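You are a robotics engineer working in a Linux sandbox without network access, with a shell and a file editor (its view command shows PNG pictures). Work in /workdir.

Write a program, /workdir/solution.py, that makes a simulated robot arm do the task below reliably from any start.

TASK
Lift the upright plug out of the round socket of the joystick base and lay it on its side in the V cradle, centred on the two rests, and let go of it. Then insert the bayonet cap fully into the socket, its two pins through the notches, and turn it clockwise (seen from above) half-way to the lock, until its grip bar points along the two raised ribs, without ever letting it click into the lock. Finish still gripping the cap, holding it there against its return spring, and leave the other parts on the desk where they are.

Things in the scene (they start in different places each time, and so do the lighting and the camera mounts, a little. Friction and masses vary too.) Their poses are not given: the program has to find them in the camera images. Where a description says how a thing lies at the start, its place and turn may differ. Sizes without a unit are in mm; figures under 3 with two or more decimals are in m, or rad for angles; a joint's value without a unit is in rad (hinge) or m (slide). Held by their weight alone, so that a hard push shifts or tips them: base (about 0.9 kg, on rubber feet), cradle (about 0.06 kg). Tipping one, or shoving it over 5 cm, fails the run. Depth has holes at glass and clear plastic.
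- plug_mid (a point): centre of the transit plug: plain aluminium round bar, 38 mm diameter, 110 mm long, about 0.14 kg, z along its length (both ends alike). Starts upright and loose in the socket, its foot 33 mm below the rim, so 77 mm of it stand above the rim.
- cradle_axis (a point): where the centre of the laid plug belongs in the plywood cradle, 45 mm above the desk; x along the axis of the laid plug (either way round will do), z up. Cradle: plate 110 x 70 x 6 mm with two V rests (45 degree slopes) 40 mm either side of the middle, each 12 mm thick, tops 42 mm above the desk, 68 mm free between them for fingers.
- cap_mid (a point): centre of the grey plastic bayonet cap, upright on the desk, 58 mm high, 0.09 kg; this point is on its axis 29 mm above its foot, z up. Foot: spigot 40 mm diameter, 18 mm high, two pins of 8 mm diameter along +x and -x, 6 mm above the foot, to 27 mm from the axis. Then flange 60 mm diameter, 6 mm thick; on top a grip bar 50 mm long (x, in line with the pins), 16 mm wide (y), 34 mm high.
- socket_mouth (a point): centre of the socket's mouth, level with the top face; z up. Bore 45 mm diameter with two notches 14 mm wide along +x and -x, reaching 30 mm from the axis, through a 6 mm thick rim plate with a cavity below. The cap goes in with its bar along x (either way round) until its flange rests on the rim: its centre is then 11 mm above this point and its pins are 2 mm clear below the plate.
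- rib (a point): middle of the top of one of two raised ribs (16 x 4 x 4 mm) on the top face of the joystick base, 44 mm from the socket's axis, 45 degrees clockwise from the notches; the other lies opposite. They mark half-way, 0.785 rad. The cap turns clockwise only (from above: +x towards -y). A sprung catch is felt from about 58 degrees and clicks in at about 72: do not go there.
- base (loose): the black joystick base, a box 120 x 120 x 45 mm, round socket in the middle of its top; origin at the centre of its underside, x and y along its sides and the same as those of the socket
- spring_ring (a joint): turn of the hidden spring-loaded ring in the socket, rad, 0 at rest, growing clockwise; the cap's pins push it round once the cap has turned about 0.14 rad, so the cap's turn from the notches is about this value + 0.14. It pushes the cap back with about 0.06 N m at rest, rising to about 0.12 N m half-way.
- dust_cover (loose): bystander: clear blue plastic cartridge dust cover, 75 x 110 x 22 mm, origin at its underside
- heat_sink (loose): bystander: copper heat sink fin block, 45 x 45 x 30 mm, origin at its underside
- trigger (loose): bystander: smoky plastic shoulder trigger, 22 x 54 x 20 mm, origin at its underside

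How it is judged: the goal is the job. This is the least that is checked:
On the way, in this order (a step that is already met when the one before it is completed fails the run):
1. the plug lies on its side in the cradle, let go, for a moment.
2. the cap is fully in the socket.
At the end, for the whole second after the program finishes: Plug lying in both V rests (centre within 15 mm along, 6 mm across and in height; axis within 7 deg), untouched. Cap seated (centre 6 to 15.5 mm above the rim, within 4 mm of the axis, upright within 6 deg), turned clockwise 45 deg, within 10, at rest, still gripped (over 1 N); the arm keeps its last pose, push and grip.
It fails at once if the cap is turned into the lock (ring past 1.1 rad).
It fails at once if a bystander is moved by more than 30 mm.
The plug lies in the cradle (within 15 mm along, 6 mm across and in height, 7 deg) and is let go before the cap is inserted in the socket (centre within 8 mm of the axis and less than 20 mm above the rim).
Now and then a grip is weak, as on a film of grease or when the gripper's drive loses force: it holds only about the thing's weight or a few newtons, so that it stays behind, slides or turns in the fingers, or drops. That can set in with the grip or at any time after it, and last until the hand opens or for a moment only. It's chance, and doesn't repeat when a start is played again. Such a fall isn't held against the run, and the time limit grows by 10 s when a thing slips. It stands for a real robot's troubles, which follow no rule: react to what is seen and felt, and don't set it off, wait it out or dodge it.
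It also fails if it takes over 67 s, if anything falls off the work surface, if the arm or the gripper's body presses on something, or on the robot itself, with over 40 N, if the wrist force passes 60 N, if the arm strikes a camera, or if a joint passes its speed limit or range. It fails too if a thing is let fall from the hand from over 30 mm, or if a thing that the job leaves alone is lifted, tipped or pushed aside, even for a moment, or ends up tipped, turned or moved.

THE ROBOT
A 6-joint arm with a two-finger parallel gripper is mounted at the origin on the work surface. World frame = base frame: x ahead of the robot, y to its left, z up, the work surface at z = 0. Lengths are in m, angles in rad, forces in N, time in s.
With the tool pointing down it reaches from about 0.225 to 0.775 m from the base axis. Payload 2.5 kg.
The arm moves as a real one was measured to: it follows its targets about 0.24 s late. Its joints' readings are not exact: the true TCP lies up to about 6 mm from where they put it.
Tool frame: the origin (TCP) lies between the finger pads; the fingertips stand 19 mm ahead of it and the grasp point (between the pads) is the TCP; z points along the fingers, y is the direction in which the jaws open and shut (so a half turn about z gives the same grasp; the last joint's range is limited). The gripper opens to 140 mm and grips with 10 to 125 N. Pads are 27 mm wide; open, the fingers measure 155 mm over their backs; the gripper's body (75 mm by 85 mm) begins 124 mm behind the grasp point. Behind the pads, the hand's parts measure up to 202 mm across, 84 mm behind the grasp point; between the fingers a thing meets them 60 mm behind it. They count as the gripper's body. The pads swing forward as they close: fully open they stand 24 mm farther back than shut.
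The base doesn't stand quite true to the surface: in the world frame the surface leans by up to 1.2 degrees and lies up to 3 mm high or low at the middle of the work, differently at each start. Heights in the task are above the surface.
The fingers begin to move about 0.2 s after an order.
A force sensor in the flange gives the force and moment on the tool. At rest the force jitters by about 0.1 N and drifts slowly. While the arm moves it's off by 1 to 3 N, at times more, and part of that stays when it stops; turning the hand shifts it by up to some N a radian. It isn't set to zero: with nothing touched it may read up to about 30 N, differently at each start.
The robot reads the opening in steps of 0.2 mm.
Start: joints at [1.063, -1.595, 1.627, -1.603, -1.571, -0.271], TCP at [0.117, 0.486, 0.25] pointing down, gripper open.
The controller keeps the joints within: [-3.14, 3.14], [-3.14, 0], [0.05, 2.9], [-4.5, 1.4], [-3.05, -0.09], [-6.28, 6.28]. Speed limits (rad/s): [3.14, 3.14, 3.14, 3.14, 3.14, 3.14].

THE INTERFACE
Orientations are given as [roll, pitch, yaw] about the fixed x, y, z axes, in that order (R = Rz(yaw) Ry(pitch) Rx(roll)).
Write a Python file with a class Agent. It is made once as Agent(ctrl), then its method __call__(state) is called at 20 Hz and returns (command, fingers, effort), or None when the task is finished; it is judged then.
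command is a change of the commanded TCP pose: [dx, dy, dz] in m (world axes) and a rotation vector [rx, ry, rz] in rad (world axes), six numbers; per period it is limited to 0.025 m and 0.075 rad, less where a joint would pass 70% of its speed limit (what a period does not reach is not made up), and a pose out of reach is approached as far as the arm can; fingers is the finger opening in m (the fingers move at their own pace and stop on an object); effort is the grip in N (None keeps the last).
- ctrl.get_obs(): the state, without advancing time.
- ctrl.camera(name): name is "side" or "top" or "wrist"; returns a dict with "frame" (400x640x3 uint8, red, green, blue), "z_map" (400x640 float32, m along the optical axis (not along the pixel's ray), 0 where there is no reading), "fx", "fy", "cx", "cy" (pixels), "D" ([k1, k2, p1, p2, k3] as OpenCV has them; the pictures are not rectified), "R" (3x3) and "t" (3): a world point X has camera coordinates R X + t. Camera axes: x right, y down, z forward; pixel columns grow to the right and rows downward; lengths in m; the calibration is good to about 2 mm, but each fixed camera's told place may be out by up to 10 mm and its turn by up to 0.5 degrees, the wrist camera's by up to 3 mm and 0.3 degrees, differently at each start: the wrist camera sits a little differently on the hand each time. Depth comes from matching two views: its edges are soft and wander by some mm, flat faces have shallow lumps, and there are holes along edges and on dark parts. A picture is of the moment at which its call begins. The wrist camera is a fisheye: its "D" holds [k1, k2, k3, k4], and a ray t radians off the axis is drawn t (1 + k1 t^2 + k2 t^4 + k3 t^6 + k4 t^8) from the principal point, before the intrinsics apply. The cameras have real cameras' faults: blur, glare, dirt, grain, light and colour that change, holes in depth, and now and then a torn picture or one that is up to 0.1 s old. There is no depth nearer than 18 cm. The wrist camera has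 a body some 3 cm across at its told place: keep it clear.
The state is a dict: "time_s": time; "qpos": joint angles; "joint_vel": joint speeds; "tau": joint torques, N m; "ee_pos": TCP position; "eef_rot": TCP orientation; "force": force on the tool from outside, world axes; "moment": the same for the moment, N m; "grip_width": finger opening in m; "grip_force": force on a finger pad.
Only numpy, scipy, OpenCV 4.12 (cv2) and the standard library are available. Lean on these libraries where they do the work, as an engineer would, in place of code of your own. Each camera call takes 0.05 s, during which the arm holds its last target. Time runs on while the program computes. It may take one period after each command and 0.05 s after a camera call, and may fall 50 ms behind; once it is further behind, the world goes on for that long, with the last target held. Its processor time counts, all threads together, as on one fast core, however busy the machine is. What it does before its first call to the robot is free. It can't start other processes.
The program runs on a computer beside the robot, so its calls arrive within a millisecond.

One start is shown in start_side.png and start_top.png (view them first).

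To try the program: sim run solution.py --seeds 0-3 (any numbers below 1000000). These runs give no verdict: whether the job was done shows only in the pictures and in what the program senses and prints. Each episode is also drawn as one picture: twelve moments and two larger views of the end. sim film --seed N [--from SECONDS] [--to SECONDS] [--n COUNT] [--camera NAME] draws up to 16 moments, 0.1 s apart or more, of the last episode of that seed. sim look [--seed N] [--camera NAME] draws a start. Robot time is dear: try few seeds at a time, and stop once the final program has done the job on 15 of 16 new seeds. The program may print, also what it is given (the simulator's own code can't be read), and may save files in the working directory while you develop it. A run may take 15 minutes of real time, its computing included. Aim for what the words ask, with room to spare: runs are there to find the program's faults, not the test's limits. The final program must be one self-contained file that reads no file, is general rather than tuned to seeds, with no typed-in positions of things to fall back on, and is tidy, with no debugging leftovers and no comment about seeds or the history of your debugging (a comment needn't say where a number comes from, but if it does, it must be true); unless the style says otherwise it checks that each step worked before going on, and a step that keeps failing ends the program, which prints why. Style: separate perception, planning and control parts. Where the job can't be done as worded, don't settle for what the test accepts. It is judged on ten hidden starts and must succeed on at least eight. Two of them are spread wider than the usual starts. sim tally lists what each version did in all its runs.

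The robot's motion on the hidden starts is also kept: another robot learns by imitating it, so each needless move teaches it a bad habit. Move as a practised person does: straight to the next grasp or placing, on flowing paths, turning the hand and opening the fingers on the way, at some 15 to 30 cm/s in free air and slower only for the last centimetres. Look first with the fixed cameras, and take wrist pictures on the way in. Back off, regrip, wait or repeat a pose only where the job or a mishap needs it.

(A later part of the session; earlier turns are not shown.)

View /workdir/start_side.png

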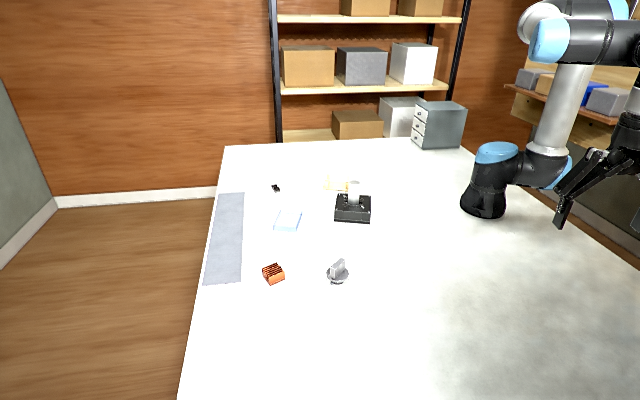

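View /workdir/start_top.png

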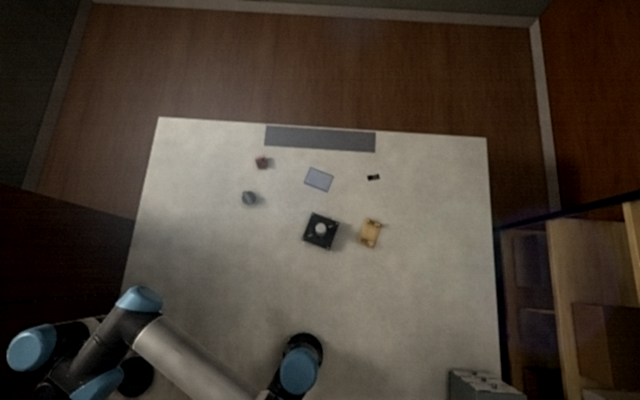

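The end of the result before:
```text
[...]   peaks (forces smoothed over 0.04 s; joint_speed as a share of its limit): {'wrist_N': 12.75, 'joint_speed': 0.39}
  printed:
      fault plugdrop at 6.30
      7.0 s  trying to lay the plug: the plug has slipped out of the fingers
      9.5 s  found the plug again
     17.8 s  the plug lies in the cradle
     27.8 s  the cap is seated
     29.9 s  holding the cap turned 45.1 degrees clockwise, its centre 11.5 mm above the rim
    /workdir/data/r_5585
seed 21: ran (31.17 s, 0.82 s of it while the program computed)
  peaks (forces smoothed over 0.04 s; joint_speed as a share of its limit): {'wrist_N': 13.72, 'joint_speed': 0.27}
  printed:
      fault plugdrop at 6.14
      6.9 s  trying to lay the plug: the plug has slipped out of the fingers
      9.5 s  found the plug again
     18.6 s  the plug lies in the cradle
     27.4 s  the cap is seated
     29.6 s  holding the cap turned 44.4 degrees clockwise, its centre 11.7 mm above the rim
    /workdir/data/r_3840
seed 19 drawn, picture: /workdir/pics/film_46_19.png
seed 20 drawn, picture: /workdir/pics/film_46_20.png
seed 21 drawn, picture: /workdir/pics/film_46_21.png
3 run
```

```bash
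cd /workdir; sed -n '1,/^class Moves/p' solution.py | head -c 29000
```

```bash
cd /workdir; sed -n '1,/^class Moves/p' solution.py | tail -c +29001; python3 - <<'E'
import ast,re,collections
src=open('solution.py').read(); t=ast.parse(src); w=collections.Counter(re.findall(r'\w+',src))
names={n.name for n in ast.walk(t) if isinstance(n,(ast.FunctionDef,ast.ClassDef))}|{n.id for n in ast.walk(t) if isinstance(n,ast.Name) and isinstance(n.ctx,ast.Store)}|{n.attr for n in ast.walk(t) if isinstance(n,ast.Attribute) and isinstance(n.ctx,ast.Store)}
print('unused',[n for n in names if w[n]<2])
for f in ast.walk(t):
    if isinstance(f,ast.FunctionDef):
        st={n.id for n in ast.walk(f) if isinstance(n,ast.Name) and isinstance(n.ctx,ast.Store)}|{a.arg for a in f.args.args}; ld={n.id for n in ast.walk(f) if isinstance(n,ast.Name) and isinstance(n.ctx,ast.Load)}
        if st-ld-{'_','self'}: print(f.name,st-ld)
E
```

```text
"""Lay the transit plug in its cradle, then insert the bayonet cap and hold it half-way to the lock.

Perception fits the known solids to depth pictures, planning chooses hand poses that the arm
reaches comfortably, control blends smooth strokes into commands, and the job ties them together.
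Poses are 4 x 4 matrices; lengths are in m, angles in rad.
"""
from collections import deque, namedtuple
from itertools import product

import cv2
import numpy as np
from scipy.optimize import least_squares
from scipy.spatial import cKDTree
from scipy.spatial.transform import Rotation

cv2.setNumThreads(1)

PERIOD = 0.05
X, Y, UP = np.eye(3)

PLUG_RADIUS, PLUG_HALF = 0.019, 0.055
PLUG_IN_SOCKET = 0.067          # heights of the plug's centre above the desk
PLUG_IN_CRADLE = 0.045
BASE_HALF, RIM = 0.060, 0.045
CAP_MID, BAR_WIDTH, FLANGE_RADIUS = 0.029, 0.016, 0.030
CAP_SEATED = RIM + 0.011        # height of the seated cap's centre
SPIGOT = 0.018
HALF_WAY = np.pi / 4
FINGERTIP, PAD_HALF = 0.019, 0.0135


class Mishap(Exception):
    """A step did not work; it may be tried again."""


class GiveUp(Exception):
    """A step keeps failing, so the job ends."""


# ---------------------------------------------------------------------------------- geometry

def pose(position=(0, 0, 0), rotvec=(0, 0, 0)):
    T = np.eye(4)
    T[:3, :3] = cv2.Rodrigues(np.asarray(rotvec, float))[0]
    T[:3, 3] = position
    return T


def yawed(angle):
    return pose(rotvec=UP * angle)


def shifted(T, offset):
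    """T moved by an offset given in world axes."""
    return pose(offset) @ T


def inverse(T):
    return np.linalg.inv(T)


def local(T, points):
    return (points - T[:3, 3]) @ T[:3, :3]


def placed(T, points):
    return points @ T[:3, :3].T + T[:3, 3]


def unit(v):
    return v / np.linalg.norm(v)


def turn_between(A, B):
    """Rotation vector, in world axes, that takes A's orientation to B's."""
    return Rotation.from_matrix(B[:3, :3] @ A[:3, :3].T).as_rotvec()


def angle_between(a, b):
    return np.arctan2(np.linalg.norm(np.cross(a, b)), a @ b)


def tilt(A, B):
    return angle_between(A[:3, 2], B[:3, 2])


def gap(A, B):
    return np.linalg.norm(A[:3, 3] - B[:3, 3])


def frame(position, z, x):
    """The pose with the given z axis whose x axis is nearest to the given one."""
    z = unit(z)
    y = unit(np.cross(z, x))
    T = pose(position)
    T[:3, :3] = np.column_stack([np.cross(y, z), y, z])
    return T


def moved(T, offset, rotvec):
    """T shifted, and turned about its own origin, both in world axes."""
    M = pose(rotvec=rotvec) @ T
    M[:3, 3] = T[:3, 3] + offset
    return M


def median_pose(poses):
    last = poses[-1]
    offsets = [np.r_[P[:3, 3] - last[:3, 3], turn_between(last, P)] for P in poses]
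    offset = np.median(offsets, axis=0)
    return moved(last, offset[:3], offset[3:])


# -------------------------------------------------------------------------------- perception
# Each solid is a signed distance function of points in its own frame.

def _outside(*excess):
    return (np.sqrt(sum(np.maximum(e, 0) ** 2 for e in excess))
            + np.minimum(np.maximum.reduce(excess), 0))


def base_solid(p):
    x, y, z = p.T
    return _outside(abs(x) - BASE_HALF, abs(y) - BASE_HALF, z - RIM)


def plug_solid(p):
    x, y, z = p.T
    return _outside(np.sqrt(x * x + y * y) - PLUG_RADIUS, abs(z) - PLUG_HALF)


def cap_solid(p):
    x, y, z = p.T
    r = np.sqrt(x * x + y * y)
    spigot = _outside(r - 0.020, abs(z + 0.018) - 0.011)
    flange = _outside(r - FLANGE_RADIUS, abs(z + 0.008) - 0.003)
    bar = _outside(abs(x) - 0.025, abs(y) - BAR_WIDTH / 2, abs(z - 0.009) - 0.020)
    return np.minimum.reduce([spigot, flange, bar])


def cradle_solid(p):
    x, y, z = abs(p[:, 0]), abs(p[:, 1]), p[:, 2]
    plate = _outside(x - 0.055, y - 0.035, z - 0.006)
    slab = abs(x - 0.040) - 0.006
    groove = PLUG_IN_CRADLE - PLUG_RADIUS * np.sqrt(2)
    along, across = (y + z - groove) / np.sqrt(2), (z - groove - y) / np.sqrt(2)
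    slope = _outside(slab, along - 0.034, abs(across + 0.004) - 0.004)
    foot = _outside(slab, y - 0.024, z - groove)
    return np.minimum.reduce([plate, slope, foot])


Solid = namedtuple("Solid", "name distance reach")
BASE = Solid("base", base_solid, 0.097)
PLUG = Solid("plug", plug_solid, 0.059)
CAP = Solid("cap", cap_solid, 0.040)
CRADLE = Solid("cradle", cradle_solid, 0.070)

# support counts the points on the solid; conflict is the rays through it, as a share of that.
Fit = namedtuple("Fit", "pose support conflict")
ANY_MOTION = (0, 1, 2, 3, 4, 5)


def thinned(points, count):
    if len(points) <= count:
        return points
    return points[np.random.default_rng(0).choice(len(points), count, replace=False)]


class View:
    """One picture as coloured world points."""

    def __init__(self, points, colours, origin):
        self.points, self.colours, self.origin = points, colours, origin

    def where(self, keep):
        return View(self.points[keep], self.colours[keep], self.origin)

    def near(self, T, radius):
        offsets = self.points - T[:3, 3]
        return self.where(np.einsum("ij,ij->i", offsets, offsets) < radius ** 2)

    def without(self, solid, T, margin=0.006):
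        return self.where(solid.distance(local(T, self.points)) > margin)

    def without_hand(self, hand, opening):
        x, y, z = local(hand, self.points).T
        fingers = (abs(x) < PAD_HALF + 0.006) & (abs(y) > opening / 2 - 0.004)
        fingers &= (abs(y) < opening / 2 + 0.030 - z / 2) & (z < FINGERTIP + 0.006)
        return self.where(~fingers & (z > -0.055))

    def transformed(self, T):
        return View(placed(T, self.points), self.colours, placed(T, self.origin))


class Cameras:
    def __init__(self, ctrl):
        self.ctrl = ctrl
        self.rays = {}

    def view(self, name):
        shot = self.ctrl.camera(name)
        depth = shot["z_map"]
        if name not in self.rays:
            K = np.array([[shot["fx"], 0, shot["cx"]], [0, shot["fy"], shot["cy"]], [0, 0, 1]])
            pixels = np.indices(depth.shape, float)[::-1].reshape(2, -1).T.reshape(-1, 1, 2)
            lens = cv2.fisheye if name == "wrist" else cv2
            xy = lens.undistortPoints(pixels.copy(), K, np.array(shot["D"], float))[:, 0]
            self.rays[name] = np.column_stack([xy, np.ones(len(xy))])
        depth = depth.ravel()
        seen = np.flatnonzero((depth > 0) & (depth < (0.7 if name == "wrist" else 1.7)))
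        R, t = np.asarray(shot["R"]), np.asarray(shot["t"])
        points = (self.rays[name][seen] * depth[seen, None] - t) @ R
        return View(points, shot["frame"].reshape(-1, 3)[seen], -R.T @ t)


def fit_desk(points, guess):
    """The desk's frame, with its origin under the guess's, or None if too little of it is seen."""
    p = local(guess, thinned(points, 3000))
    terms = np.column_stack([p[:, :2], np.ones(len(p))])
    plane = np.zeros(3)
    for band in (0.025, 0.010, 0.005, 0.004):
        flat = abs(p[:, 2] - terms @ plane) < band
        if flat.sum() < 200:
            return None
        plane = np.linalg.lstsq(terms[flat], p[flat, 2], rcond=None)[0]
    return guess @ frame(UP * plane[2], np.r_[-plane[:2], 1], X)


def grazing_points(solid, T, view, margin):
    """Where rays to the background pass closest to the solid: these places are empty."""
    p, eye = local(T, view.points), local(T, view.origin)
    length = np.linalg.norm(p - eye, axis=1)
    rays = (p - eye) / length[:, None]
    nearest = -rays @ eye
    passing = np.flatnonzero((eye @ eye - nearest ** 2 < solid.reach ** 2)
                             & (solid.distance(p) > 2 * margin))
    passing = thinned(passing, 4000)
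    rays, limit = rays[passing], length[passing] - 2 * margin
    travelled = np.minimum(nearest[passing] - solid.reach, limit)
    best, clearance = travelled.copy(), np.full(len(rays), np.inf)
    for _ in range(20):
        distance = solid.distance(eye + rays * travelled[:, None])
        closer = distance < clearance
        best[closer], clearance[closer] = travelled[closer], distance[closer]
        travelled = np.minimum(travelled + np.maximum(abs(distance), 0.003), limit)
    return placed(T, (eye + rays * best[:, None])[clearance < margin])


def fit_solid(solid, guess, surface, view, free, scales):
    """Fit a solid to surface points and to the view's empty space, from coarse to fine.

    free lists the motions allowed, in the guess's frame: 0 to 2 shift, 3 to 5 turn.
    """
    lever = np.array([1, 1, 1, 25, 25, 25])

    def displaced(T, step):
        motion = np.zeros(6)
        motion[list(free)] = step
        motion *= lever
        return T @ pose(motion[:3], motion[3:])

    T, empty, on = guess, np.empty((0, 3)), surface[:0]
    for scale in scales:
        on = surface[solid.distance(local(T, surface)) < 4 * scale]
        if len(on) < 20:
            return Fit(guess, 0, 1.0)
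        if view is not None and scale < 0.004:
            empty = thinned(grazing_points(solid, T, view, 2 * scale), 600)
        used = thinned(on, 2500 if scale < 0.002 else 600)
        points = np.vstack([used, empty])

        def residuals(step):
            distance = solid.distance(local(displaced(T, step), points))
            distance[len(used):] = np.minimum(distance[len(used):], 0)
            return np.r_[distance, 0.3 * step]

        step = least_squares(residuals, np.zeros(len(free)), loss="cauchy", f_scale=scale,
                             x_scale=scale, ftol=1e-4, xtol=1e-2, gtol=None, max_nfev=10).x
        T = displaced(T, step)
    on = on[abs(solid.distance(local(T, on))) < 2 * scales[-1]]
    if view is not None:
        # A point that matches a face turned away from the camera is no support.
        rays = (on - view.origin) / np.linalg.norm(on - view.origin, axis=1, keepdims=True)
        on = on[solid.distance(local(T, on - 0.0035 * rays)) > -0.001]
    inside = np.sum(solid.distance(local(T, empty)) < -scales[-1])
    return Fit(T, len(on), inside / max(len(on), 1))


def fit_standing(solid, guess, view, height=0.0, floor=0.004, scales=(0.006, 0.003, 0.0015)):
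    """Fit a solid that stands with its origin at a known height above the desk."""
    view = view.near(guess, 0.22)
    desk = fit_desk(view.points, guess @ pose(-UP * height))
    if desk is None:
        return Fit(guess, 0, 1.0)
    start = desk @ pose(UP * height)
    view = view.near(start, solid.reach + 0.07)
    p = local(desk, view.points)
    if solid is BASE:
        outer = (np.hypot(p[:, 0], p[:, 1]) > 0.036) & (p[:, 2] < RIM + 0.012)
        view, p = view.where(outer), p[outer]
    free = (0, 1) if solid is PLUG else (0, 1, 5)
    return fit_solid(solid, start, view.points[p[:, 2] > floor], view, free, scales)


def fit_best(solid, guesses, surface, view, free, shortlist):
    """Fit from many guesses, and keep the fit that explains the picture best."""
    few = thinned(surface, 150)
    rough = [fit_solid(solid, guess, few, None, free, (0.008, 0.003)).pose for guess in guesses]
    rough.sort(key=lambda T: np.minimum(abs(solid.distance(local(T, few))), 0.004).sum())
    fits = [fit_solid(solid, T, surface, view, free, (0.003, 0.0015)) for T in rough[:shortlist]]
    return max(fits, key=lambda fit: fit.support * (1 - 3 * fit.conflict))


def resting_guesses(solid, desk, points):
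    """Ways in which a fallen solid may stand or lie under the points seen of it."""
    middle = points.mean(axis=0) - 0.012 * desk[:3, 2]
    if solid is PLUG:
        angles = [(0, 0, 0)] + [(heading, 90, 0) for heading in range(0, 180, 30)]
    else:
        angles = list(product([0], [0], (0, 45, 90, 135)))
        angles += product(range(0, 360, 45), (55, 120), (0, 60, 120))
    turns = Rotation.from_euler("ZYZ", angles, degrees=True).as_rotvec()
    return [pose(middle, turn) for turn in turns]


def densest(points, radius):
    """The one of the points that has most neighbours, and how many."""
    counts = cKDTree(points).query_ball_point(points, radius, return_length=True)
    return points[counts.argmax()], counts.max()


class HeightMap:
    """Heights above the desk on a grid over the work area, for finding things without a guess."""

    CELL, CORNER, SHAPE = 0.004, np.array([0.20, -0.56]), (165, 280)

    def __init__(self, points):
        """points are in the desk's frame."""
        points = points[(points[:, 2] > -0.02) & (points[:, 2] < 0.07)]
        edges = [c + self.CELL * (np.arange(n + 1) - 0.5) for c, n in zip(self.CORNER, self.SHAPE)]
        count, total = (
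            cv2.GaussianBlur(np.histogram2d(*points[:, :2].T, edges, weights=w)[0], (0, 0), 0.6)
            for w in (None, points[:, 2]))
        self.known = (count > 0.1).astype(np.float32)
        self.height = (total / np.maximum(count, 1e-3)).astype(np.float32)

    def take(self, solid, height=0.0):
        """Best match of a standing solid as (pose, score near 1); its cells are then used up."""
        best = None
        for degrees, shape in RELIEFS[solid]:
            match = (2 * cv2.filter2D(self.height * self.known, -1, shape)
                     - cv2.filter2D(self.known, -1, shape ** 2)) / np.sum(shape ** 2)
            _, score, _, cell = cv2.minMaxLoc(match)
            if best is None or score > best[0]:
                best = score, cell[::-1], degrees, shape
        score, cell, degrees, shape = best
        spot = np.zeros_like(self.known)
        spot[cell] = 1
        covered = cv2.dilate(spot, (shape[::-1, ::-1] > 0.002).astype(np.uint8))
        self.known *= 1 - cv2.dilate(covered, np.ones((5, 5)))
        position = np.r_[self.CORNER + self.CELL * np.array(cell), height]
        return pose(position, UP * np.radians(degrees)), score


def reliefs(solid, height, symmetry):
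    """How a standing solid shows in a height map, for each turn in degrees."""
    half = 2 * int(solid.reach / HeightMap.CELL) + 4
    across = np.arange(-half, half + 1) * HeightMap.CELL / 2
    grid = np.stack(np.meshgrid(across, across, np.arange(0, 0.06, 0.003), indexing="ij"), -1)
    inside = solid.distance(grid.reshape(-1, 3) - UP * height).reshape(grid.shape[:3]) < 5e-4
    relief = cv2.GaussianBlur((inside * grid[..., 2]).max(2).astype(np.float32), (0, 0), 1.8)
    turns = {d: cv2.getRotationMatrix2D((half, half), d, 1) for d in range(0, symmetry, 10)}
    return [(d, cv2.warpAffine(relief, M, relief.shape)[::2, ::2].copy()) for d, M in turns.items()]


RELIEFS = {BASE: reliefs(BASE, 0, 90), CAP: reliefs(CAP, CAP_MID, 180),
           CRADLE: reliefs(CRADLE, 0, 180)}


def notch_evidence(base, view):
    """Positive if the notches lie along the base frame's x, negative if along its y."""
    view = view.near(base, BASE.reach)
    p, eye = local(base, view.points), local(base, view.origin)
    clear = p[:, 2] < RIM + 0.012
    p, brightness = p[clear], view.colours[clear].mean(axis=1) + 10
    if len(p) < 100:
        return 0.0

    def patches(level, angle, radius, half_length, half_width):
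        crossing = eye + (p - eye) * ((level - eye[2]) / (p[:, 2] - eye[2]))[:, None]
        along, across, _ = abs(local(yawed(angle), crossing)).T
        return (abs(along - radius) < half_length) & (across < half_width)

    evidence = 0.0
    ribs = [patches(RIM + 0.003, a, 0.044, 0.007, 0.003) for a in (-HALF_WAY, HALF_WAY)]
    if min(map(np.sum, ribs)) >= 4:
        evidence += np.log(brightness[ribs[0]].mean() / brightness[ribs[1]].mean())
    notches = [patches(RIM, a, 0.0265, 0.0025, 0.005) for a in (0, np.pi / 2)]
    if min(map(np.sum, notches)) >= 8:
        deep = p[:, 2] < RIM - 0.005
        evidence += deep[notches[0]].mean() - deep[notches[1]].mean()
    return evidence


class Track:
    """A pose, as the median of its latest measurements."""

    def __init__(self, guess, memory=5):
        self.pose = guess
        self.history = deque(maxlen=memory)
        self.sightings = self.misses = 0

    def remember(self, T):
        self.history.append(T)
        self.pose = median_pose(self.history)

    def add(self, fit, support):
        """Take in a fit if it rests on enough points and agrees with the picture."""
        good = fit.support >= support and fit.conflict < 0.15
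        if good:
            self.remember(fit.pose)
        self.sightings += good
        self.misses = 0 if good else self.misses + 1
        return good


class Scene:
    """Where the things are, from the fixed cameras first and from the wrist camera later."""

    WORK_AREA = pose([0.53, 0, 0])
    FIXED_SCALES = (0.008, 0.005, 0.003)

    def __init__(self, ctrl):
        self.cameras = Cameras(ctrl)
        self.things = {}
        self.registration = {}
        self.desk = self.cap_home = self.surveyed_base = None
        self.clutter = np.empty((0, 3))
        self.cradle_footing = deque(maxlen=5)
        self.notch_votes = 0.0

    def pose(self, solid):
        return self.things[solid].pose

    def expect(self, solid, T, memory=5):
        """Start measuring a thing afresh."""
        self.things[solid] = Track(T, memory)

    def socket(self):
        """The base's frame, turned so that x runs through the notches."""
        return self.pose(BASE) @ yawed(0 if self.notch_votes > 0 else np.pi / 2)

    def survey(self):
        """Find everything with the fixed cameras, brought into line by the base they both see."""
        views, bases, desks = {}, {}, {}
        for name in ("top", "side"):
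            view = self.cameras.view(name).near(self.WORK_AREA, 0.6)
            desk = fit_desk(view.near(self.WORK_AREA, 0.35).points, np.eye(4))
            if desk is None:
                continue
            guess, score = HeightMap(local(desk, view.points)).take(BASE)
            fit = fit_standing(BASE, desk @ guess, view, 0, 0.008, self.FIXED_SCALES)
            if score > 0.4 and fit.support > 150:
                views[name], bases[name], desks[name] = view, fit.pose, desk
        if not views:
            raise Mishap("the base is not seen")
        first = next(iter(views))
        base, self.desk = bases[first], desks[first]
        self.registration = {name: self.alignment(bases[name], base) for name in views}
        views = [view.transformed(self.registration[name]) for name, view in views.items()]
        points = np.vstack([view.points for view in views])
        heights = HeightMap(local(self.desk, points))
        heights.take(BASE)
        for solid, height in ((CAP, CAP_MID), (CRADLE, 0)):
            guess, score = heights.take(solid, height)
            if score < 0.35:
                raise Mishap(f"the {solid.name} is not seen")
            guess = self.desk @ guess
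            fits = [fit_standing(solid, guess, v, height, 0.008, self.FIXED_SCALES) for v in views]
            self.expect(solid, median_pose([f.pose for f in fits if f.support > 70] or [guess]))
        self.expect(BASE, base)
        self.expect(PLUG, base @ pose(UP * PLUG_IN_SOCKET))
        self.surveyed_base, self.cap_home = base, self.pose(CAP)
        self.notch_votes = sum(notch_evidence(base, view) for view in views)
        self.clutter = self.unexplained(points)

    @staticmethod
    def alignment(seen, true):
        """The shift and tilt, without a turn about the vertical, from one pose to another."""
        lean = pose(rotvec=np.cross(seen[:3, 2], true[:3, 2]))
        return pose(true[:3, 3]) @ lean @ pose(-seen[:3, 3])

    def realign(self):
        """Correct the survey by where the wrist camera has found the base."""
        correction = self.alignment(self.surveyed_base, self.pose(BASE))
        self.surveyed_base = None
        self.registration = {name: correction @ T for name, T in self.registration.items()}
        self.desk, self.cap_home = correction @ self.desk, correction @ self.cap_home
        self.clutter = placed(correction, self.clutter)
        for solid in (CAP, CRADLE):
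            self.expect(solid, correction @ self.pose(solid))

    def stands_at(self, solid, T, tolerance):
        seen = self.pose(solid)
        return gap(seen, T) < tolerance and abs(seen[:3, 2] @ T[:3, 2]) > 0.998

    def height(self, T):
        return local(self.desk, T[:3, 3])[2]

    def distance(self, points, *but):
        """How far each point is from the known things, leaving some of them out."""
        distances = [solid.distance(local(track.pose, points))
                     for solid, track in self.things.items() if solid not in but]
        if len(self.clutter):
            distances.append(cKDTree(self.clutter).query(points, distance_upper_bound=0.05)[0])
        return np.min(distances, axis=0)

    def room(self, points, but):
        """The least distance of the points from the desk and the other things."""
        return min(local(self.desk, points)[:, 2].min(), self.distance(points, but).min())

    def unexplained(self, points, but=None):
        """Points of whatever lies on the desk beside the known things, evenly spaced."""
        x, y, z = local(self.desk, points).T
        points = points[(z > 0.013) & (z < 0.125) & (x > 0.1) & (np.hypot(x, y) > 0.2)]
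        points = points[np.unique(np.round(points / 0.005), axis=0, return_index=True)[1]]
        points = points[self.distance(points, but) > 0.012]
        return points[cKDTree(points).query_ball_point(points, 0.011, return_length=True) >= 5]

    def surface(self, view, T, radius, *of):
        """The points around a pose, less those of the desk and of the things not named."""
        under = self.desk @ pose(local(self.desk, T[:3, 3]) * (X + Y))
        desk = fit_desk(view.near(under, 0.25).points, under)
        points = view.near(T, radius).points
        points = points[local(under if desk is None else desk, points)[:, 2] > 0.005]
        return points[self.distance(points, *of) > 0.004]

    def see_base(self, view):
        fit = fit_standing(BASE, self.pose(BASE), view)
        if self.things[BASE].add(fit, 400):
            self.notch_votes += notch_evidence(fit.pose, view)
        if self.surveyed_base is not None and self.things[BASE].sightings >= 5:
            self.realign()

    def see_plug_in_socket(self, view):
        self.see_base(view)
        base, plug = self.pose(BASE), self.things[PLUG]
        if not plug.sightings:
            plug.pose = self.alignment(plug.pose, base @ pose(UP * PLUG_IN_SOCKET)) @ plug.pose
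        plug.add(fit_standing(PLUG, plug.pose, view, PLUG_IN_SOCKET, RIM + 0.007), 150)

    def see_cradle(self, view):
        cradle = self.things[CRADLE]
        fit = fit_standing(CRADLE, cradle.pose, view)
        if not cradle.history:
            cradle.remember(cradle.pose)
        cradle.add(fit, 300)
        # Even when the plug hides it, it stands on the desk that is seen around it.
        self.cradle_footing.append(fit.pose[:3, 3])
        sunk = np.median(local(cradle.pose, np.array(self.cradle_footing))[:, 2])
        cradle.pose = cradle.pose @ pose(UP * sunk)

    def see_standing_cap(self, view):
        self.things[CAP].add(fit_standing(CAP, self.pose(CAP), view, CAP_MID), 250)
        self.cap_home = self.pose(CAP)

    def see_loose(self, solid, view):
        """Measure the plug or the cap in any attitude. Returns whether it was as expected."""
        track = self.things[solid]
        view = view.near(track.pose, 0.2)
        surface = self.surface(view, track.pose, solid.reach + 0.015, solid)
        free = ANY_MOTION[:5] if solid is PLUG else ANY_MOTION
        fit = fit_solid(solid, track.pose, surface, view, free, (0.005, 0.003, 0.0015))
        around = np.sum(solid.distance(local(fit.pose, surface)) < 0.012)
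        return track.add(fit, max(250, 0.8 * around))

    def see_loose_plug(self, view):
        """Measure the plug, and the base and cradle too, which it may have knocked."""
        self.see_loose(PLUG, view)
        view = view.without(PLUG, self.pose(PLUG))
        for solid, see in ((BASE, self.see_base), (CRADLE, self.see_cradle)):
            if gap(self.pose(solid), self.pose(PLUG)) < 0.15:
                see(view)

    def see_held(self, solid, held, free, hand, view):
        """Measure a thing in the tool frame, and return the view of all else."""
        surface = local(hand, self.surface(view, hand, solid.reach + 0.035, solid))
        close = view.near(hand, 0.3).transformed(inverse(hand))
        last = held.history[-1] if held.history else held.pose
        fit = fit_solid(solid, last, surface, close, free, (0.005, 0.003, 0.0015))
        if len(surface) > 150 and (fit.support < 0.85 * len(surface) or fit.conflict > 0.05):
            slips = product((-0.003, 0.008, 0.018), (-0.9, -0.4, 0, 0.4, 0.9))
            slipped = [pose(UP * slide, Y * pivot) @ last for slide, pivot in slips]
            fit = fit_best(solid, slipped, surface, close, free, 3)
        between_jaws = abs(fit.pose[1, 3]) < 0.01
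        held.add(fit, max(120, 0.7 * len(surface)) if between_jaws else np.inf)
        self.expect(solid, hand @ held.pose)
        return view.without(solid, hand @ held.pose)

    def all_points(self, wrist_view):
        """Fresh pictures from the fixed cameras, together with one from the wrist."""
        views = [self.cameras.view(name).transformed(T) for name, T in self.registration.items()]
        return np.vstack([view.near(self.WORK_AREA, 0.7).points for view in views + [wrist_view]])

    def spot(self, solid, wrist_view):
        """Roughly where a lost thing is, or None."""
        points = self.unexplained(self.all_points(wrist_view), solid)
        if len(points):
            place, count = densest(points, 0.04)
            if count > 30:
                return place
        return None

    def recognise(self, solid, place, view):
        """Find the pose of a fallen thing near a place. Returns whether it was found."""
        close = view.near(pose(place), 0.25)
        surface = self.surface(close, pose(place), 0.11, solid, CRADLE)
        surface = surface[local(self.desk, surface)[:, 2] > 0.012]
        if len(surface) < 200:
            return False
        middle, _ = densest(thinned(surface, 500), 0.03)
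        surface = surface[np.linalg.norm(surface - middle, axis=1) < 1.7 * solid.reach]
        guesses = resting_guesses(solid, self.desk, surface)
        fit = fit_best(solid, guesses, surface, close, ANY_MOTION, 8)
        around = np.sum(solid.distance(local(fit.pose, surface)) < 0.012)
        if fit.support < max(250, 0.6 * around) or fit.conflict > 0.1:
            return False
        self.expect(solid, fit.pose)
        if gap(fit.pose, self.pose(CRADLE)) < 0.2 and solid is PLUG:
            self.refind_cradle(view.without(PLUG, fit.pose))
        return True

    def refind_cradle(self, view):
        """The cradle is light enough for the falling plug to shift it."""
        points = self.all_points(view)
        points = points[np.linalg.norm(points - self.pose(CRADLE)[:3, 3], axis=1) < 0.16]
        points = points[self.distance(points, CRADLE) > 0.012]
        matched, _ = HeightMap(local(self.desk, points)).take(CRADLE)
        view = view.without(BASE, self.pose(BASE), 0.012)
        fits = [fit_standing(CRADLE, T, view) for T in (self.pose(CRADLE), self.desk @ matched)]
        best = max(fits, key=lambda fit: fit.support * (1 - 3 * fit.conflict))
        if best.support >= 300:
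            self.expect(CRADLE, best.pose)


# ---------------------------------------------------------------------------------- planning

UPPER_ARM, FOREARM = 0.425, 0.392
SHOULDER_HEIGHT, WRIST_OFFSET, WRIST_LINK, WRIST_TO_TCP = 0.163, 0.134, 0.100, 0.3245
JOINT_LOW = np.array([-2.9, -2.9, 0.45, -4.2, -2.7, -5.8])
JOINT_HIGH = np.array([2.9, -0.2, 2.6, 1.1, -0.45, 5.8])
STEEPEST = np.radians(67)       # how far the hand may lean from pointing down
STANDOFF = 0.09

# pose: the thing in the tool frame; free: how it can slip (see fit_solid).
Grip = namedtuple("Grip", "pose width effort free")
# turn: a symmetry of the thing that suits the hand; place: its goal in its seat's frame, or None.
Plan = namedtuple("Plan", "turn grip opening place")

SLIDE_AND_PIVOT = (0, 1, 2, 4)
BAR_GRIP = Grip(frame(UP * 0.020, -UP, X), BAR_WIDTH, 60, SLIDE_AND_PIVOT)
END_GRIP = Grip(frame(-UP * 0.005, Y, UP), 2 * PLUG_HALF, 40, (0, 1))


def joints_for(hand, near):
    """Joint angles for a hand pose with the elbow up, or None if it is awkward to reach."""
    x, z = hand[:3, 0], hand[:3, 2]
    wrist = hand[:3, 3] - WRIST_TO_TCP * z
    radius = np.hypot(*wrist[:2])
    if radius < 0.24:
        return None
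    pan = np.arctan2(wrist[1], wrist[0]) - np.arcsin(WRIST_OFFSET / radius)
    out, side = np.array([np.cos(pan), np.sin(pan), 0]), np.array([-np.sin(pan), np.cos(pan), 0])
    link = unit(np.cross(z, side))
    end = wrist - WRIST_LINK * link
    r, h = end @ out, end[2] - SHOULDER_HEIGHT
    elbow = np.arccos(np.clip((r * r + h * h - UPPER_ARM ** 2 - FOREARM ** 2)
                              / (2 * UPPER_ARM * FOREARM), -1, 1))
    lift = -np.arctan2(h, r) - np.arctan2(FOREARM * np.sin(elbo
```

```text
w),
                                          UPPER_ARM + FOREARM * np.cos(elbow))
    pitch = -np.arctan2(link[2], link @ out) - np.pi / 2
    roll = np.arctan2(x @ np.cross(z, link), x @ link)
    roll = near[5] + (roll - near[5] + np.pi) % (2 * np.pi) - np.pi
    q = np.array([pan, lift, elbow, pitch - lift - elbow, -np.arccos(z @ side), roll])
    return q if np.all((JOINT_LOW < q) & (q < JOINT_HIGH)) else None


def joint_path(start, end, q, steps=4):
    """Joint angles along the straight move between two hand poses, or None."""
    offset, turn = end[:3, 3] - start[:3, 3], turn_between(start, end)
    path = [q]
    for share in np.arange(1, steps + 1) / steps:
        path.append(joints_for(moved(start, share * offset, share * turn), path[-1]))
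        if path[-1] is None:
            return None
    return np.array(path)


def route_cost(poses, q):
    """Joint travel through a list of hand poses, plus a charge for a stretched or folded elbow."""
    cost = 0.0
    for start, end in zip(poses, poses[1:]):
        path = joint_path(start, end, q, 3)
        if path is None:
            return np.inf
        q = path[-1]
        cost += np.linalg.norm(np.diff(path, axis=0), axis=1).sum()
        cost += 2 * max(0, abs(q[2] - 1.6) - 0.7)
    return cost


def backed_off(hand, distance):
    return hand @ pose(-UP * distance)


def fingertip(opening):
    """How far the fingertips stand ahead of the TCP: they swing back as the fingers open."""
    return FINGERTIP - 0.024 * (opening / 0.14) ** 2.7


def hand_outline(grip, opening):
    """Points on the fingers, both open and closed, on the gripper's body and on its camera."""
    fingers = [(x, side * (width / 2 + back * (0.009 + behind / 5)), fingertip(width) - behind)
               for side, width, back, x, behind in product(
                   (1, -1), (grip.width, opening), (0, 1), (-PAD_HALF, 0, PAD_HALF),
                   (0, 0.008, 0.018, 0.03, 0.045, 0.065))]
    knuckles = product((-0.02, 0.02), np.linspace(-0.09, 0.09, 7), [-0.084])
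    body = product((-0.04, 0.04), (-0.043, 0, 0.043), (-0.124, -0.16, -0.2))
    camera = product([0.085], (-0.02, 0.02), (-0.19, -0.22))
    return np.array([*fingers, *knuckles, *body, *camera])


def hand_room(scene, solid, hand, outline):
    """How near the hand is to anything but the thing it handles; negative if it leans too far."""
    if angle_between(-hand[:3, 2], UP) > STEEPEST:
        return -1.0
    return scene.room(placed(hand, outline), solid)


def travel_room(scene, start, end, outline):
    """How near the hand comes to anything over the later part of a straight move."""
    offset, turn = end[:3, 3] - start[:3, 3], turn_between(start, end)
    swept = [placed(moved(start, s * offset, s * turn), outline) for s in np.linspace(0.5, 1, 11)]
    return scene.distance(np.vstack(swept)).min()


def choose(plans, scene, solid, seat, hand, q):
    """Of the plans that leave the hand room, the one with least joint travel.

    Each plan comes with a charge that says how much less it is liked.
    """
    costed = []
    for plan, charge in plans:
        to_hand = inverse(plan.grip.pose)
        pick = scene.pose(solid) @ plan.turn @ to_hand
        if angle_between(-pick[:3, 2], UP) > STEEPEST:
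            continue
        route = [hand, backed_off(pick, 0.05)]
        if plan.place is None:
            route.append(pick)
        else:
            route += [backed_off(seat @ plan.place @ to_hand, d) for d in (STANDOFF, 0)]
        costed.append((charge + route_cost(route, q), plan, pick))
    best, best_cost = None, np.inf
    for cost, plan, pick in sorted(costed, key=lambda entry: entry[0]):
        if cost >= best_cost:
            break
        outline = hand_outline(plan.grip, plan.opening)
        room = hand_room(scene, solid, pick, outline)
        cost += 500 * max(0, 0.005 - room)
        cost += 400 * max(0, 0.025 - travel_room(scene, hand, backed_off(pick, 0.075), outline))
        if room > 0.001 and cost < best_cost:
            best, best_cost = plan, cost
    if best is None:
        raise Mishap(f"there is no way to grip the {solid.name}")
    return best


def slanted(slant, along, ahead):
    """A round thing in the tool frame, its axis at a slant to the fingers and its foot in view.

    Its x is the side that faces away from the hand. The pads hold it a distance along from its
    centre, and its axis passes a distance ahead of the TCP.
    """
    axis = -np.array([np.sin(slant), 0, np.cos(slant)])
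    return frame(UP * ahead - axis * along, axis, UP)


def plug_plans(plug):
    """An upright plug is gripped at a slant, so that the hand slants down too once it is level.

    A fallen one is gripped from above: across its middle, or end to end if that is hemmed in.
    """
    def across(slant, along, ahead):
        return Grip(slanted(np.radians(slant), along, ahead), 2 * PLUG_RADIUS, 40, SLIDE_AND_PIVOT)

    if abs(plug[2, 2]) > 0.7:
        ends = [np.eye(4) if plug[2, 2] > 0 else pose(rotvec=X * np.pi)]
        spins = range(0, 360, 20)
        holds = [(across(55, 0.011, 0.004), 0.08, 0), (across(45, 0.011, 0.004), 0.08, 1)]
    else:
        ends = [inverse(plug) @ frame(plug[:3, 3], way * plug[:3, 2], -UP) for way in (1, -1)]
        spins = (0, -15, 15, -30, 30)
        holds = [(across(90, 0, 0.006), 0.07, 0), (END_GRIP, 0.136, 0.5)]
        holds += [(across(90, along, 0.006), 0.052, 1) for along in (0, 0.015, -0.015)]
    for (grip, opening, charge), end, spin, way in product(holds, ends, np.radians(spins), (1, -1)):
        laid = frame(UP * PLUG_IN_CRADLE, way * X, -UP)
        yield Plan(end @ yawed(spin), grip, opening, laid), charge


def cap_plans():
    """Either way round on the bar, and either way round into the notches."""
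    for opening, flip, way in product((0.06, 0.034), (0, np.pi), (0, np.pi)):
        yield Plan(yawed(flip), BAR_GRIP, opening, pose(UP * CAP_SEATED, UP * way)), opening < 0.05


def flange_grip(cap, slant, flip, ahead=0.008):
    """A grip with level jaws across the flange of a tipped cap."""
    level = inverse(frame(cap[:3, 3], cap[:3, 2], -UP)) @ cap
    held = yawed(flip) @ slanted(np.radians(slant), -0.008, ahead) @ level
    return Grip(held, 2 * FLANGE_RADIUS, 60, ANY_MOTION)


def tipped_cap_plans(cap):
    """Best at a slant that lets the cap be stood up at once; else one that lets it be moved."""
    for slant, flip, ahead, opening in product((45, 60, 90, 120), (0, np.pi), (0.008, 0.012),
                                               (0.09, 0.074)):
        charge = 10 * (slant > 60) + (ahead > 0.01) + (opening < 0.08)
        yield Plan(np.eye(4), flange_grip(cap, slant, flip, ahead), opening, None), charge


def handy_lying_poses(scene, cap, q):
    """Ways to lay a tipped cap at its starting place from which it can be stood up."""
    level = inverse(frame(cap[:3, 3], cap[:3, 2], -UP)) @ cap
    rise = max(cap[2, 2], -0.5)
    for heading in np.radians(range(0, 360, 20)):
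        axis = np.sqrt(1 - rise ** 2) * yawed(heading)[:3, 0] + rise * UP
        lying = frame(scene.cap_home[:3, 3], axis, -UP) @ level
        grip = flange_grip(lying, 60, 0)
        hand = lying @ inverse(grip.pose)
        angles = joints_for(hand, q)
        if (angles is not None and 1.0 < angles[2] < 2.2
                and hand_room(scene, CAP, hand, hand_outline(grip, 0.09)) > 0.008):
            yield lying


def plug_shift(scene, plan, held):
    """The least shift along the cradle that keeps the fingers off the rests, or None."""
    outline = hand_outline(plan.grip, plan.grip.width + 0.02)
    for shift in (0, 0.003, -0.003, 0.005, -0.005):
        hand = scene.pose(CRADLE) @ pose(X * shift) @ plan.place @ inverse(held)
        if hand_room(scene, PLUG, hand, outline) > 0.002:
            return shift
    return None


def spins_of(T):
    return [T @ yawed(spin) for spin in np.radians(range(0, 360, 15))]


def easiest(targets, scene, solid, grip, held, hand, q):
    """The target to which a held thing is most easily brought, or None."""
    outline = hand_outline(grip, grip.width + 0.02)
    best, best_cost = None, np.inf
    for target in targets:
        end = target @ inverse(held)
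        cost = route_cost([hand, end], q)
        if cost < best_cost and hand_room(scene, solid, end, outline) > 0.001:
            best, best_cost = target, cost
    return best


def lookout(place, hand):
    """A hand pose from which the wrist camera looks down on a place, clear of the fingers."""
    T = frame(place * (X + Y) + UP * 0.16, -UP, np.cross(hand[:3, 1], -UP))
    return T @ pose(-X * 0.04)


# ----------------------------------------------------------------------------------- control

class Stroke:
    """One straight move with soft ends. Strokes that overlap in time add up to a curved path."""

    def __init__(self, offset, turn, duration, ramp):
        self.offset, self.turn = offset, turn
        cruise = np.ones(max(1, int(np.ceil(duration / PERIOD))))
        speeds = np.convolve(cruise, np.hanning(round(ramp / PERIOD) + 2)[1:-1])
        self.shares = np.r_[0, np.cumsum(speeds) / speeds.sum()]
        self.step = 0

    @property
    def share(self):
        return self.shares[self.step]

    @property
    def time_left(self):
        return (len(self.shares) - 1 - self.step) * PERIOD

    def advance(self):
        self.step = min(self.step + 1, len(self.shares) - 1)


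class Arm:
    """Turns goals into commands, one for each period, and keeps the latest readings."""

    TURN_RATE, JOINT_RATE = 1.25, 1.7

    def __init__(self, ctrl):
        self.ctrl = ctrl
        self.wrenches = deque(maxlen=11)
        self.read(ctrl.get_obs())
        self.strokes = []
        self.origin = self.target = self.goal = self.hand
        self.opening, self.effort = self.width, None

    def read(self, state):
        self.hand = pose(state["ee_pos"], Rotation.from_euler("xyz", state["eef_rot"]).as_rotvec())
        self.q, self.time = np.array(state["qpos"]), state["time_s"]
        self.width, self.squeeze = state["grip_width"], state["grip_force"]
        self.wrench = np.r_[state["force"], state["moment"]]
        self.wrenches.append(self.wrench)

    def steady_wrench(self):
        return np.median(self.wrenches, axis=0)

    def move(self, goal, speed, ramp=0.4, turn_rate=TURN_RATE):
        """Add a stroke from the present goal to a new one."""
        offset, turn = goal[:3, 3] - self.goal[:3, 3], turn_between(self.goal, goal)
        duration = max(np.linalg.norm(offset) / speed, np.linalg.norm(turn) / turn_rate)
        if duration > 0.5:
            q = joints_for(self.goal, self.q)
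            path = None if q is None else joint_path(self.goal, goal, q, 6)
            if path is not None:
                duration = max(duration, 6 * abs(np.diff(path, axis=0)).max() / self.JOINT_RATE)
        stroke = Stroke(offset, turn, duration, ramp)
        self.strokes.append(stroke)
        self.goal = goal
        return stroke

    def steer(self, goal):
        """Bend the motion under way towards a corrected goal."""
        return self.move(goal, 0.08, 0.25, 0.4)

    def nudge(self, offset):
        """Shift the whole motion at once."""
        self.origin, self.goal = shifted(self.origin, offset), shifted(self.goal, offset)

    def relieve(self, free, allowed):
        """Give way a little to any force that is further than allowed from the free reading."""
        force = (self.wrench - free)[:3]
        self.nudge(6e-6 * np.clip(force - np.clip(force, -allowed, allowed), -10, 10))

    def halt(self, at=None):
        self.strokes = []
        self.origin = self.goal = self.target if at is None else at

    def restart(self):
        """Go on from where the arm has come to rest, when it has fallen short of its target."""
        self.target = self.hand
        self.halt()

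    @property
    def time_left(self):
        return max([stroke.time_left for stroke in self.strokes], default=0.0)

    def arrived(self, tolerance):
        return (self.time_left < 0.11 and gap(self.hand, self.goal) < tolerance
                and np.linalg.norm(turn_between(self.hand, self.goal)) < 8 * tolerance)

    def command(self):
        wanted = self.origin
        for stroke in self.strokes:
            stroke.advance()
            wanted = moved(wanted, stroke.share * stroke.offset, stroke.share * stroke.turn)
        if self.time_left == 0:
            self.halt(wanted)
        offset, turn = wanted[:3, 3] - self.target[:3, 3], turn_between(self.target, wanted)
        excess = max(1, np.linalg.norm(offset) / 0.022, np.linalg.norm(turn) / 0.07)
        self.target = moved(self.target, offset / excess, turn / excess)
        return np.r_[offset, turn] / excess, self.opening, self.effort


class Moves:
unused ['Agent', '__call__']
```

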